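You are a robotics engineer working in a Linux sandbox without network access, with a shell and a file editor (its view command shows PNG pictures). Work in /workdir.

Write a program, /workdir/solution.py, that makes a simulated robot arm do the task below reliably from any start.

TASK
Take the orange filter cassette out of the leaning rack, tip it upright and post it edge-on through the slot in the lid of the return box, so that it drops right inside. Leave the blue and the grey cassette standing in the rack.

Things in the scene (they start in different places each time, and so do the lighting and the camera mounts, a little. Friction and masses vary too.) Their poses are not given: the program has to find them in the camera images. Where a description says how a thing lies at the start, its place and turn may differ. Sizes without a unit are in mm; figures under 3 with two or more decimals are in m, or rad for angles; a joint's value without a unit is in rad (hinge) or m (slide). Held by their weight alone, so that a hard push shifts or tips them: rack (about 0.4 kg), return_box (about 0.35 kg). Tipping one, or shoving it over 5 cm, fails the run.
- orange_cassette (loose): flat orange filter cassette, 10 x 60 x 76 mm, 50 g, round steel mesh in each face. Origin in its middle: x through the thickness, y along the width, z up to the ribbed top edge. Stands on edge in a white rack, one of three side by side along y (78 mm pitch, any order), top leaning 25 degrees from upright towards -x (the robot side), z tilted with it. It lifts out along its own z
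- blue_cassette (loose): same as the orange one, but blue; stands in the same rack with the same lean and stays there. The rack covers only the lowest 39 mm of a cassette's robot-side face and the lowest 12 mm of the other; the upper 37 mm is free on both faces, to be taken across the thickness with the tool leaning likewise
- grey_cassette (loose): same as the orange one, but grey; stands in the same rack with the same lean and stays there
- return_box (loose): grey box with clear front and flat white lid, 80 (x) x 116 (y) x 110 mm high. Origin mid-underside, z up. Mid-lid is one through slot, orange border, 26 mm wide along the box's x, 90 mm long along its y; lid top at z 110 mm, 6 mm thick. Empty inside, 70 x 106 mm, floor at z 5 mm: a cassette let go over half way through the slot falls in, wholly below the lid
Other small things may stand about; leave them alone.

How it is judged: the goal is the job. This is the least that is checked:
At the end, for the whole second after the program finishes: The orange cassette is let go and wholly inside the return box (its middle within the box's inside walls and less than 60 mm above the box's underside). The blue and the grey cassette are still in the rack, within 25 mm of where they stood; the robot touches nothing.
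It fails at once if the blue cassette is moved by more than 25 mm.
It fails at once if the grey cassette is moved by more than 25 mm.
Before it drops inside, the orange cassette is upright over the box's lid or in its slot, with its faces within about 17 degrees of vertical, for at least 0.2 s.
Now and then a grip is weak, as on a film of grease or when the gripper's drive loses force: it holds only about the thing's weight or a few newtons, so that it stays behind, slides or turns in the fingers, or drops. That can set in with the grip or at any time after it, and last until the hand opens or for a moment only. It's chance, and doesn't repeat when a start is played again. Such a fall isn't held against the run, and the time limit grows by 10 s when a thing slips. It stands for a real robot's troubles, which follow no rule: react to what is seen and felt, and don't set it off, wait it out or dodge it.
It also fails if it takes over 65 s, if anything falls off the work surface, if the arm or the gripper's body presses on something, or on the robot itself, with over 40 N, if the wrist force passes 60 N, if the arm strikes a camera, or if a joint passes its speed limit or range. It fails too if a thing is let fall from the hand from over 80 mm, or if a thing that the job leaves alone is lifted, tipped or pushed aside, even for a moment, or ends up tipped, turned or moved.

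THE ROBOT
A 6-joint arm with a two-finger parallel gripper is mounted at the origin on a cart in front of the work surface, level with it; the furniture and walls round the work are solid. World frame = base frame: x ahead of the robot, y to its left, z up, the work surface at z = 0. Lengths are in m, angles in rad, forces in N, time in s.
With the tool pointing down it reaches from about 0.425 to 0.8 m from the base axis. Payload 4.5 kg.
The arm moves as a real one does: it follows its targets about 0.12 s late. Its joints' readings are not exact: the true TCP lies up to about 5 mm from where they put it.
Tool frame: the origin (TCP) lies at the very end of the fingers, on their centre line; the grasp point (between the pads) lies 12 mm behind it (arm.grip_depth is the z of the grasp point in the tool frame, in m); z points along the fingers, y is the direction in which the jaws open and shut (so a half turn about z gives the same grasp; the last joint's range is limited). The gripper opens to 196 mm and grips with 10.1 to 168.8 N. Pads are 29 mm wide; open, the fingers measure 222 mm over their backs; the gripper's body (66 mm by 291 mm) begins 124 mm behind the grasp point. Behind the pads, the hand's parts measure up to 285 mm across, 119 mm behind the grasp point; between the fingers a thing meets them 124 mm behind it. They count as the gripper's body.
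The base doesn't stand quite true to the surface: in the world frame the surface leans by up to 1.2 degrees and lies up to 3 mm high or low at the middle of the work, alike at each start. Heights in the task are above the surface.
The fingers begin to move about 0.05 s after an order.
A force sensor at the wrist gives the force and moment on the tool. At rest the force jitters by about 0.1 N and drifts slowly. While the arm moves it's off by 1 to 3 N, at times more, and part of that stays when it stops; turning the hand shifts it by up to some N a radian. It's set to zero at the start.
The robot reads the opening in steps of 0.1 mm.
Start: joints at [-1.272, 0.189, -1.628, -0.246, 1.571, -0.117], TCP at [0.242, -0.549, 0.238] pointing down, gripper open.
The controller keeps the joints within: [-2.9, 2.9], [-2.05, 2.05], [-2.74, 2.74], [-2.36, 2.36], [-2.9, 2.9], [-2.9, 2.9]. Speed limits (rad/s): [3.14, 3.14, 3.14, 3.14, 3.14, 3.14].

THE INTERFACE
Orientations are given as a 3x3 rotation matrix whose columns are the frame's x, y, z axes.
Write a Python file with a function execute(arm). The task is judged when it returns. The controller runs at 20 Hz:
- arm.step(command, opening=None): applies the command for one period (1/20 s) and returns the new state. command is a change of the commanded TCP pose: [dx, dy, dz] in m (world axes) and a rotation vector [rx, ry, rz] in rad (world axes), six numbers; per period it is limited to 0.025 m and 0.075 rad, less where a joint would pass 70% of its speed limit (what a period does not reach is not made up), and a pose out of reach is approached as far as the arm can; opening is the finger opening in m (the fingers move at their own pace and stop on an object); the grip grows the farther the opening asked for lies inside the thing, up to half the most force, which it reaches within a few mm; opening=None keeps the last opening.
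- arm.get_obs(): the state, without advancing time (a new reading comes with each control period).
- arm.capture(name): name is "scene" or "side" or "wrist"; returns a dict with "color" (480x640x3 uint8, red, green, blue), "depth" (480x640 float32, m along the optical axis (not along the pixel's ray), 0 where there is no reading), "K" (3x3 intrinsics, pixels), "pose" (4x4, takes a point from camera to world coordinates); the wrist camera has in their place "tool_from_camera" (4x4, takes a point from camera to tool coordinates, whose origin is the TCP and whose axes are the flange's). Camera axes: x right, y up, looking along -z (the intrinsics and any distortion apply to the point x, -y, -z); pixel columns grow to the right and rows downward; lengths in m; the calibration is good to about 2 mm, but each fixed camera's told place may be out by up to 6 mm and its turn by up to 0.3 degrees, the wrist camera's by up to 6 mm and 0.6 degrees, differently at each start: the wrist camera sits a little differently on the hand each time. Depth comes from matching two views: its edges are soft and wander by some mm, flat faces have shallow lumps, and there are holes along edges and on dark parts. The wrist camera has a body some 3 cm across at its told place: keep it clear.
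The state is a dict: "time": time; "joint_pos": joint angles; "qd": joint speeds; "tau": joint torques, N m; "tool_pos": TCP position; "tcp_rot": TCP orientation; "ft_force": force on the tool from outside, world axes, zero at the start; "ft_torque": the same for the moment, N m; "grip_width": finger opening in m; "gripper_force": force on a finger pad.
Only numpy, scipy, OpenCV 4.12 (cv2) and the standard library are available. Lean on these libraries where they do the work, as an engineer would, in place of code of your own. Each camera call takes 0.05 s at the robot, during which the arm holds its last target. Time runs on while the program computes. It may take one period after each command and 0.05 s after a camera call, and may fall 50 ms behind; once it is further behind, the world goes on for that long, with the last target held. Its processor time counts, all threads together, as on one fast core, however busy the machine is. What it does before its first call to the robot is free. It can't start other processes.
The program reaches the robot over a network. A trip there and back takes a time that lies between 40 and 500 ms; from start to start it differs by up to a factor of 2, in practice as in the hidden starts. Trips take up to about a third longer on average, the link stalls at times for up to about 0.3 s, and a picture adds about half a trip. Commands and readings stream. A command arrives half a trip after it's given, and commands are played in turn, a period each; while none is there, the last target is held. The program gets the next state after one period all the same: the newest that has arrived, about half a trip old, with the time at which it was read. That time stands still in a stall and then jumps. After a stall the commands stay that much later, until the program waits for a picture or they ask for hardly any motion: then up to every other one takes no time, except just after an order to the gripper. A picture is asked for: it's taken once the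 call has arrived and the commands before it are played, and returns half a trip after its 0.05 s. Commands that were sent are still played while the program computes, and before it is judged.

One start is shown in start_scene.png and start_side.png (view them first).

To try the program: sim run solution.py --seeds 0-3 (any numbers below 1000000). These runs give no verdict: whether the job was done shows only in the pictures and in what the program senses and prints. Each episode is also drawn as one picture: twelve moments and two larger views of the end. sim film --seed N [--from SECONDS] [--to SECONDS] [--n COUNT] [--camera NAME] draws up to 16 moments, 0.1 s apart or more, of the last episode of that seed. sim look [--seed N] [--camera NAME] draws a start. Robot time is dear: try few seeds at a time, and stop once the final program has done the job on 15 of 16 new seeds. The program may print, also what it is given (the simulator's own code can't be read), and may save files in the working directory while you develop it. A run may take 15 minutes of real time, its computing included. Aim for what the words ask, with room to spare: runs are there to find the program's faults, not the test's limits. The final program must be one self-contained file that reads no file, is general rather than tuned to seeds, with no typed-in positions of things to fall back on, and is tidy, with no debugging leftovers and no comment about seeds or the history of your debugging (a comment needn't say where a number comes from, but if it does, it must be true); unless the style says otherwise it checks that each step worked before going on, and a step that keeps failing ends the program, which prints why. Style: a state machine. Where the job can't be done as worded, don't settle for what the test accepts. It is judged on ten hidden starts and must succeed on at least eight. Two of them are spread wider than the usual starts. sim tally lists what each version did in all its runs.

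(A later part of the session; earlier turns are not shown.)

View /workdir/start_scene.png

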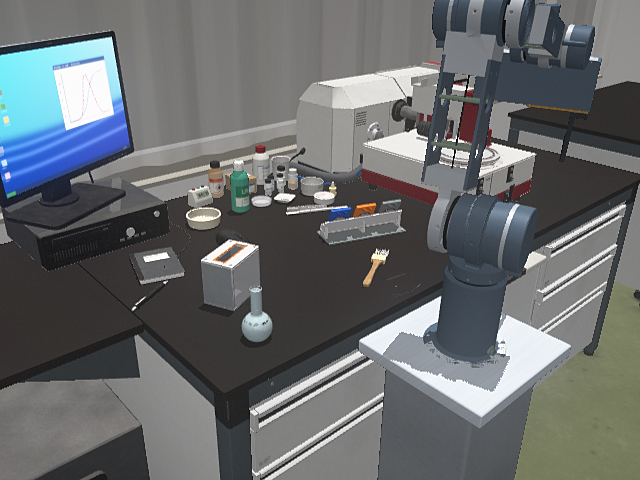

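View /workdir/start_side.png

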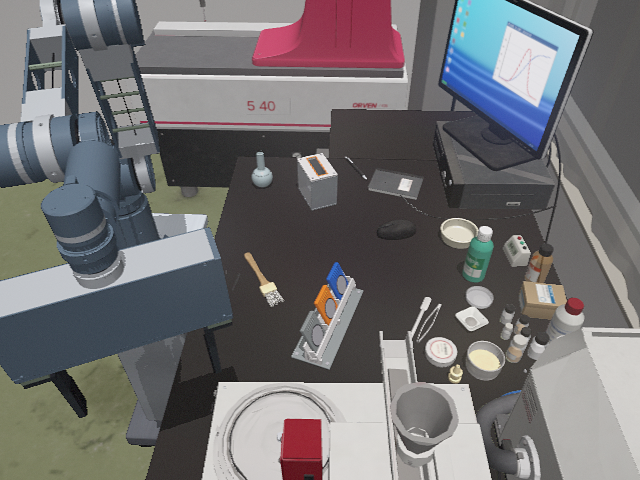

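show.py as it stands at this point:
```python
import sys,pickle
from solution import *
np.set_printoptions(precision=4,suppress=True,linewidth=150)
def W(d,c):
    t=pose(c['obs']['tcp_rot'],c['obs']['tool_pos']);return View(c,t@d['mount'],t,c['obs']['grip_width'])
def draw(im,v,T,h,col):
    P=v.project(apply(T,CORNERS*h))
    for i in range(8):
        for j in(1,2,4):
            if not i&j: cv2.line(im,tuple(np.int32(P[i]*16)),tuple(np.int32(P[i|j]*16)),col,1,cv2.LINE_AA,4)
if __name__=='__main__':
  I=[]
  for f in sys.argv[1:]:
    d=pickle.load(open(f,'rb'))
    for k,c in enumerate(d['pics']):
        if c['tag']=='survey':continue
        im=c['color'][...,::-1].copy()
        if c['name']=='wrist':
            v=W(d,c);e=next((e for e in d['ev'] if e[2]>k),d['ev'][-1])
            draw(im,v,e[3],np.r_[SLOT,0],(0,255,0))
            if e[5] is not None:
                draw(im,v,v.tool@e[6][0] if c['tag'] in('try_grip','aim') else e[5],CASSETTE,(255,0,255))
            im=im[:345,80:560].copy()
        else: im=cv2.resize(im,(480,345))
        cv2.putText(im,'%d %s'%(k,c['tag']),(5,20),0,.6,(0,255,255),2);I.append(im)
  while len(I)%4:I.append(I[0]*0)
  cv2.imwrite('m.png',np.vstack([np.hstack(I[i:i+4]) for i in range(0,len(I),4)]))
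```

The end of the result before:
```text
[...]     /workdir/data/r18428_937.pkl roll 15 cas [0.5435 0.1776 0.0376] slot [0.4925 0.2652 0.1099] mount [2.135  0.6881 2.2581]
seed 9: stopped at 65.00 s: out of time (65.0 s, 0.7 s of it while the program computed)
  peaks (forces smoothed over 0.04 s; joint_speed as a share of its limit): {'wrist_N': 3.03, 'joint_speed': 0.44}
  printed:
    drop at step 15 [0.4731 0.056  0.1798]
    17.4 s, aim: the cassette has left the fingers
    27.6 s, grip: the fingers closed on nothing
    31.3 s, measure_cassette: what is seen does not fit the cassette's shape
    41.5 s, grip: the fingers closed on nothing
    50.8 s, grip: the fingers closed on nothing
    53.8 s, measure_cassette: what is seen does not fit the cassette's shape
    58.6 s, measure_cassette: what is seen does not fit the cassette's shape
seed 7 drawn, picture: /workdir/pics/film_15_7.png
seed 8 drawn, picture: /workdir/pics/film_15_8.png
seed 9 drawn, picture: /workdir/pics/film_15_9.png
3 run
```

```bash
cd /workdir; python3 show.py data/r18428_937.pkl; cp m.png m2.png; python3 show.py data/r18379_425.pkl
```

View /workdir/m.png

View /workdir/m2.png

View /workdir/pics/film_15_9.png

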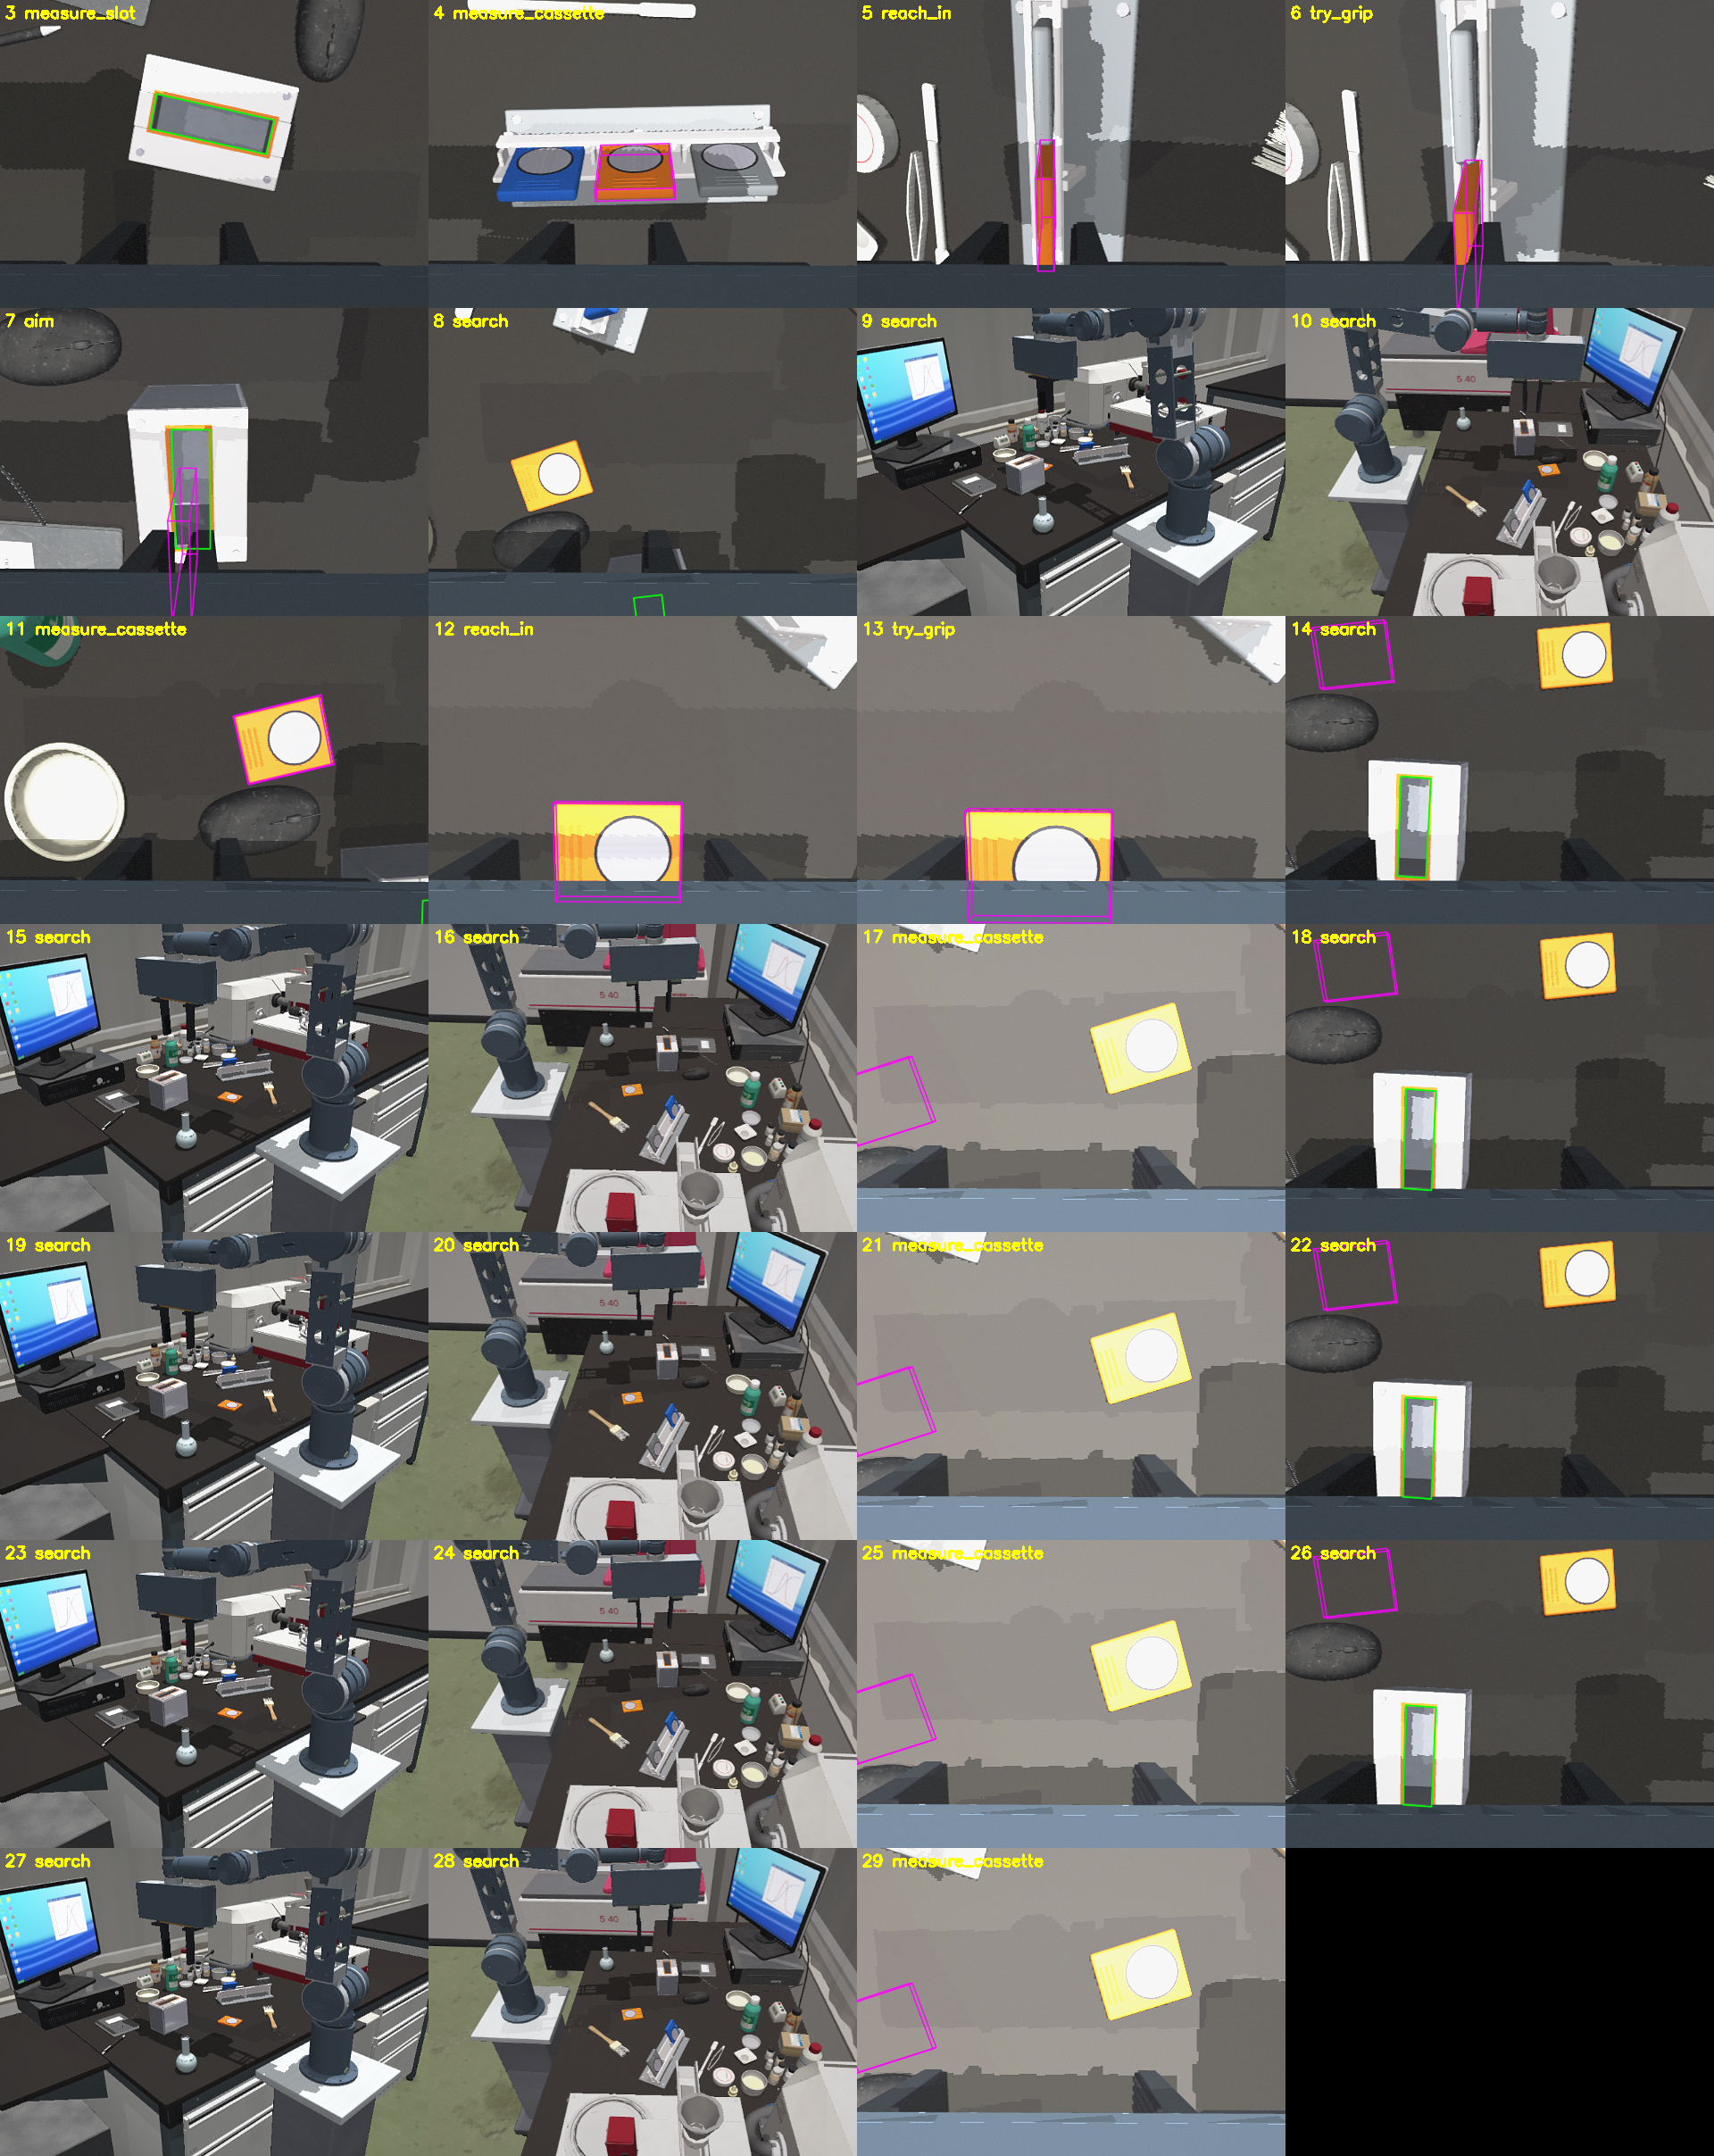

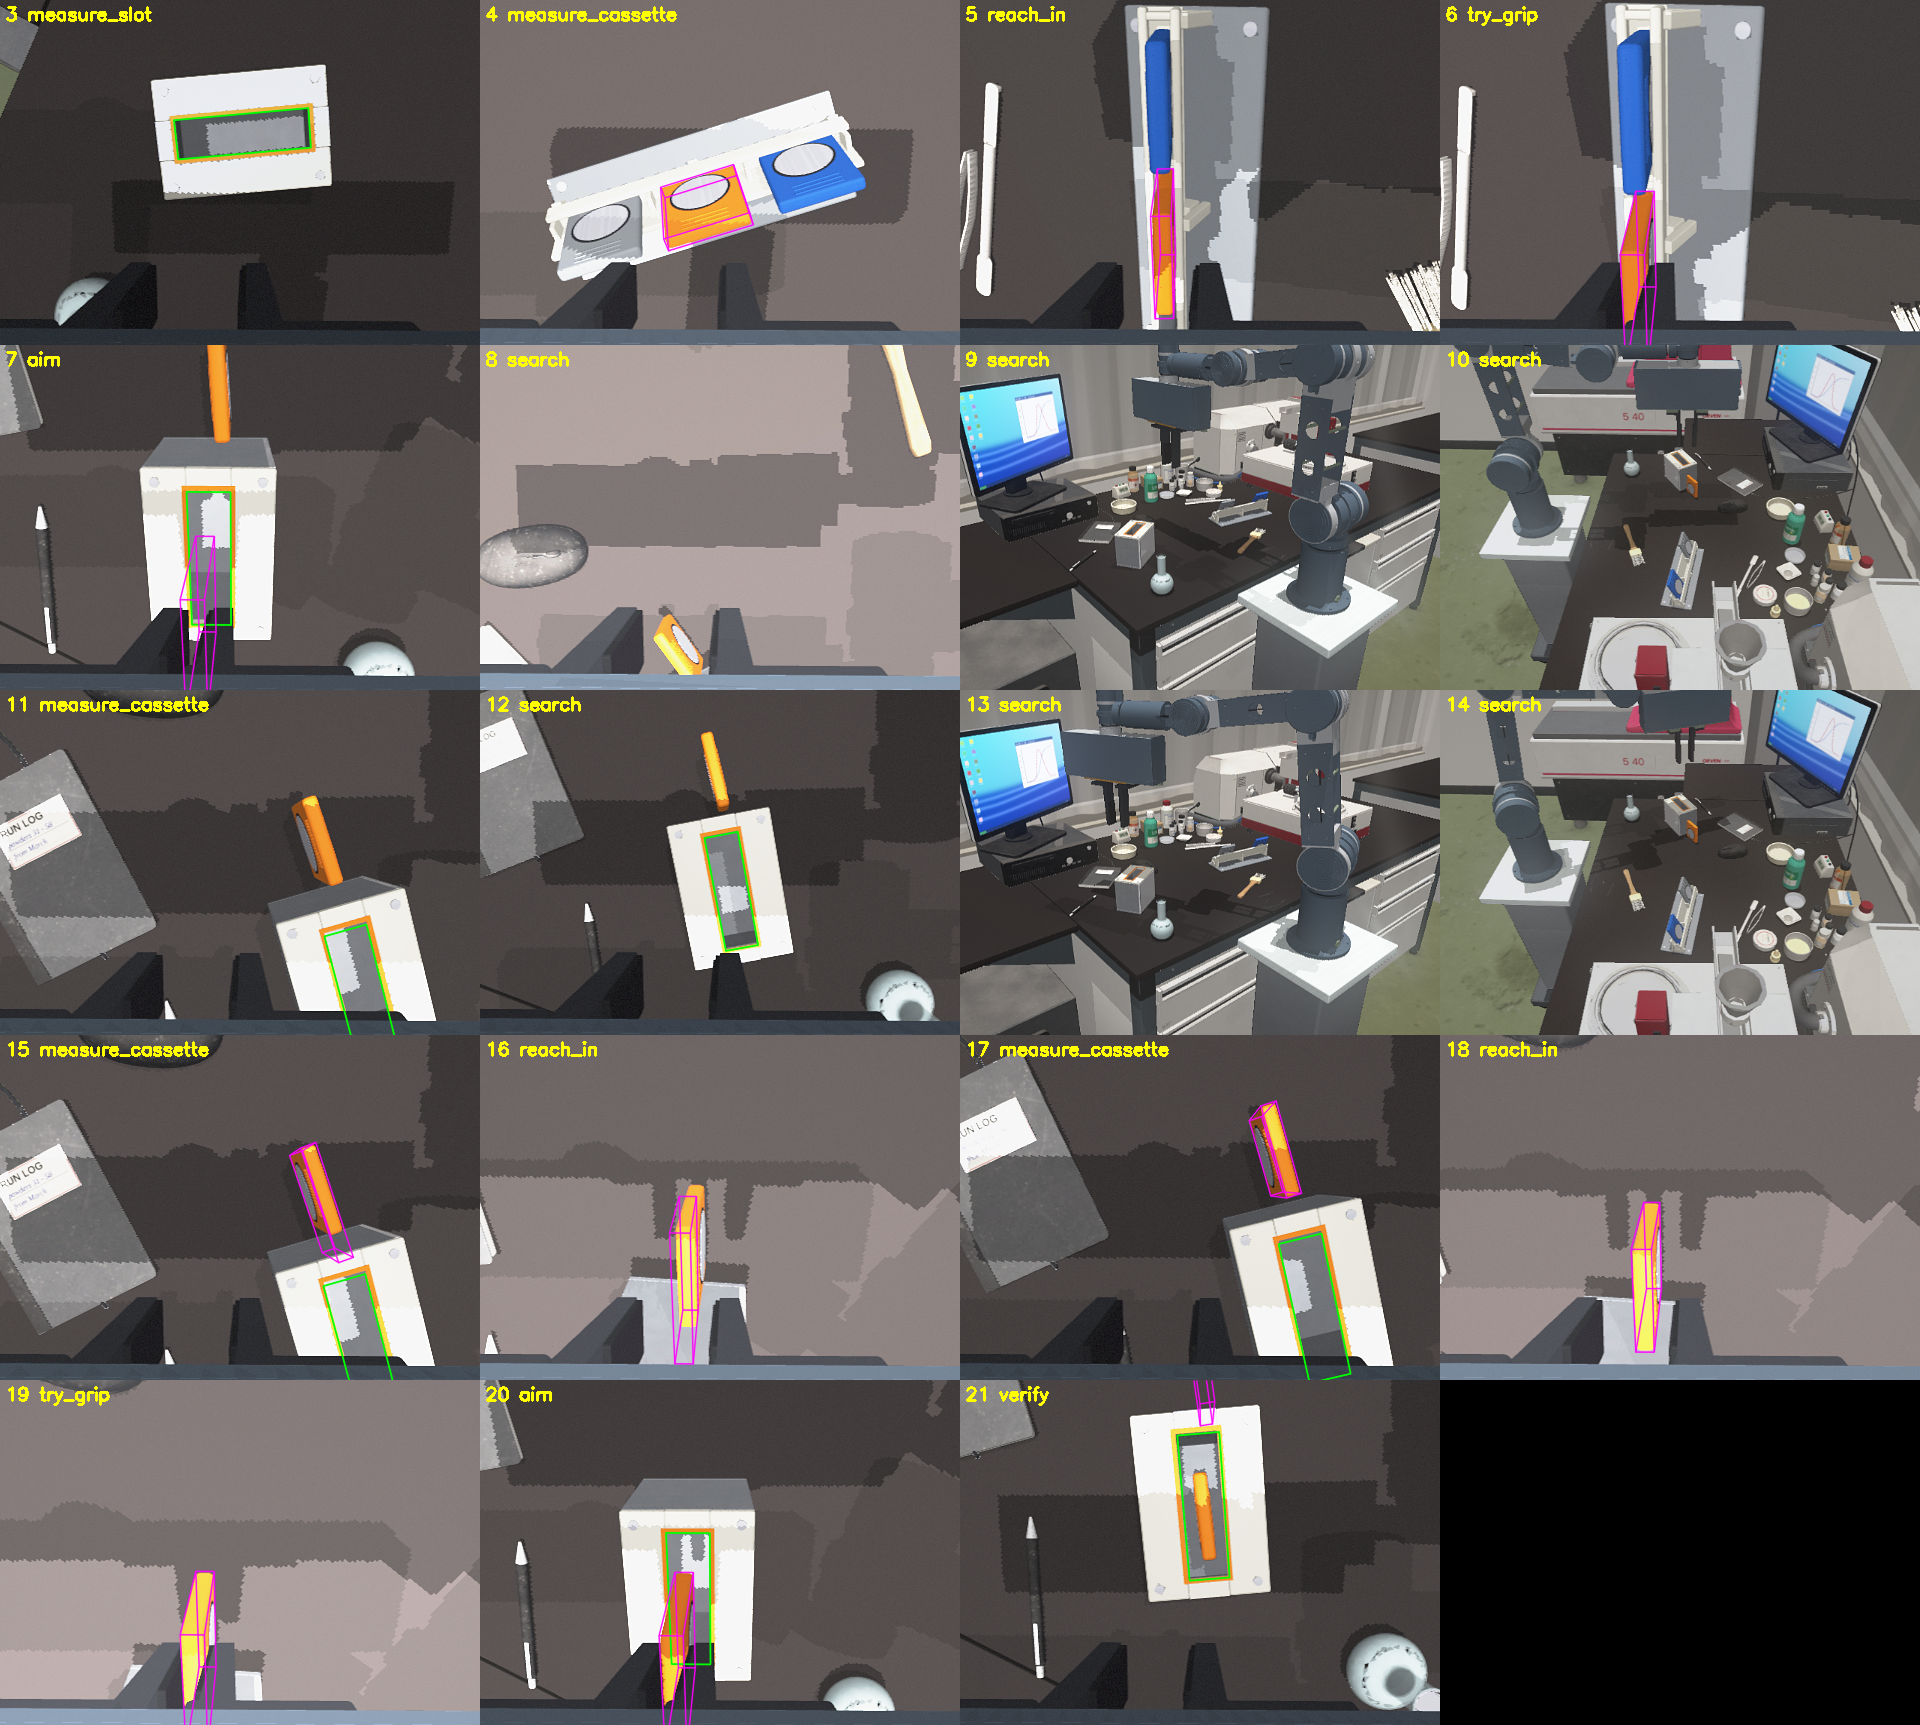

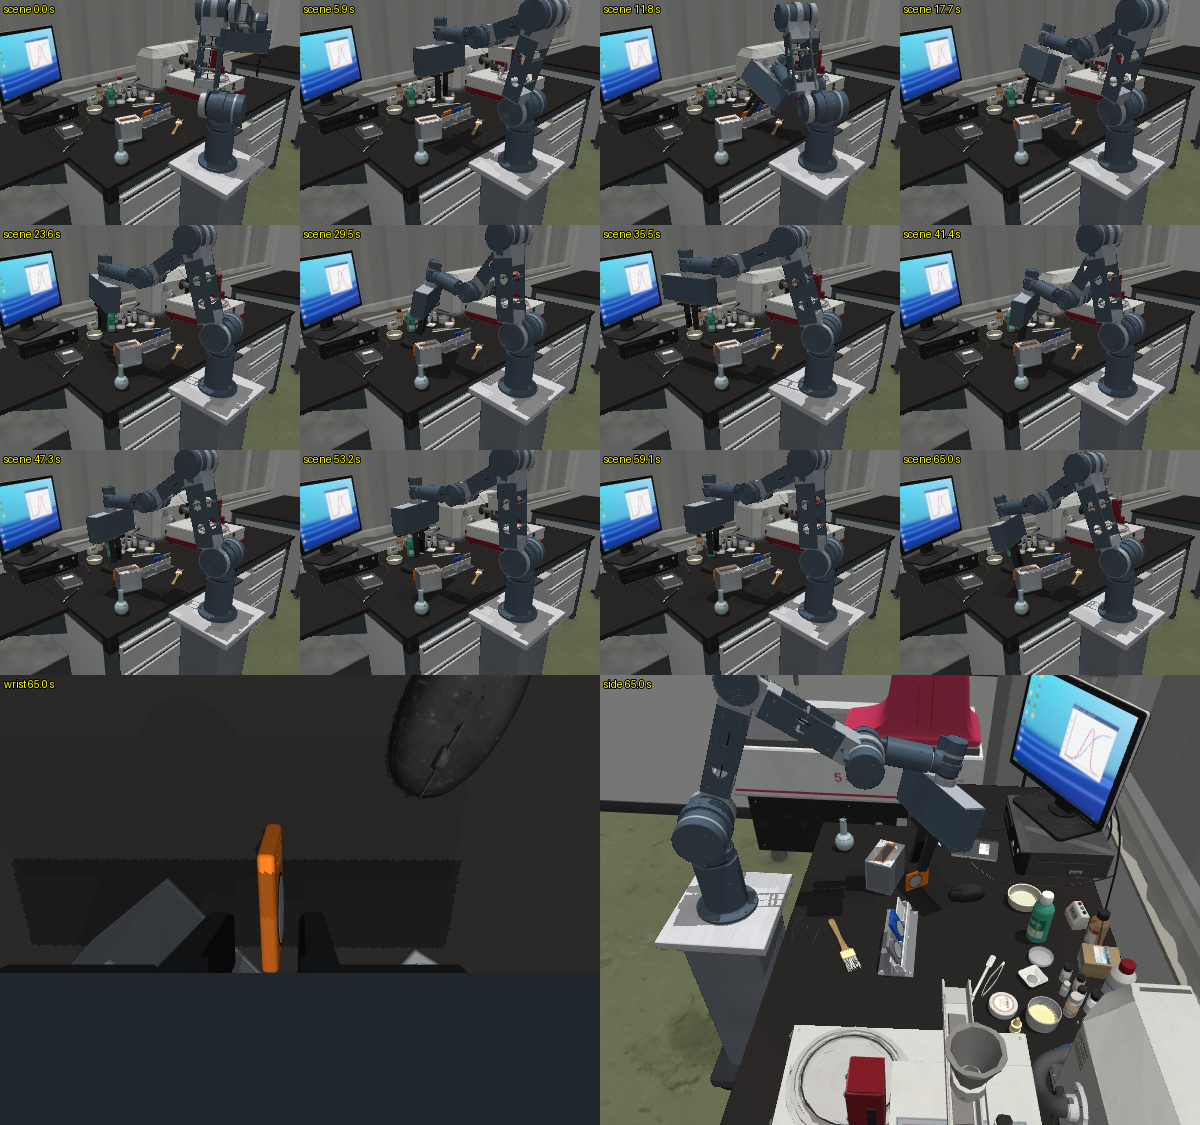

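```bash
cd /workdir; cat > t4.py <<'E'
from show import *
C=pose(turn('y',-np.pi/2),(.55,0,.005));E=np.empty((0,3))
G=[g for c,g in grasp_options(C) if g.by_top and g.opening>.08]
for r in(.42,.5,.55,.6,.65,.7):
    print(r,[''.join(str(i) if any(posting_options(pose(turn('z',y+.3),(r*np.cos(.3),r*np.sin(.3),.11)),g.held,g.span,E,.003)) else '.' for i,g in enumerate(G)) for y in np.arange(-1.5,1.6,.3)])
print('pick')
for r in(.42,.5,.55,.6,.65,.7):
    out=[]
    for y in np.arange(0,6.2,.5):
        c=pose(turn('z',y)@turn('y',np.pi/2),(r,0,.005));F=[round((np.degrees(np.arccos(-g.held[2,2]))-30)/5) for g in free_grasps(c,E,E,.02) if g.by_top]
        out.append(''.join(str(i) if i in F else '.' for i in range(7)))
    print(r,out)
E
python3 t4.py
```

```text
0.42 ['01234..', '01234..', '01234..', '01234..', '01234..', '01234..', '01234..', '01234..', '01234..', '01234..', '01234..']
0.5 ['01234..', '01234..', '01234..', '01234..', '01234..', '0123...', '01234..', '01234..', '01234..', '01234..', '01234..']
0.55 ['01234..', '01234..', '01234..', '0123...', '012....', '012....', '012....', '0123...', '01234..', '01234..', '01234..']
0.6 ['01234..', '01234..', '01234..', '0123...', '01.....', '0......', '012....', '01234..', '01234..', '01234..', '01234..']
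0.65 ['01234..', '01234..', '01234..', '0123...', '.......', '.......', '0123...', '01234..', '01234..', '01234..', '01234..']
0.7 ['01234..', '01234..', '01234..', '01234..', '.......', '.......', '0123...', '01234..', '01234..', '01234..', '01234..']
pick
0.42 ['.......', '...3456', '0123456', '0123456', '0......', '.......', '.......', '.......', '.......', '0123456', '0123456', '....456', '.......']
0.5 ['.......', '...3456', '0123456', '0123456', '0123456', '.......', '.......', '.......', '.....56', '0123456', '0123456', '...3456', '.......']
0.55 ['.......', '...3456', '0123456', '0123456', '0123456', '......6', '.......', '.......', '0123456', '0123456', '0123456', '...3456', '.......']
0.6 ['.......', '....456', '.123456', '0123456', '0123456', '.....56', '.......', '......6', '0123456', '0123456', '0123456', '...3456', '.......']
0.65 ['.......', '......6', '..23456', '0123456', '0123456', '....456', '......6', '.....56', '0123456', '0123456', '0123456', '.....56', '.......']
0.7 ['.......', '.......', '....456', '0123456', '0123456', '...3456', '.....56', '....456', '0123456', '0123456', '..23456', '......6', '.......']
```

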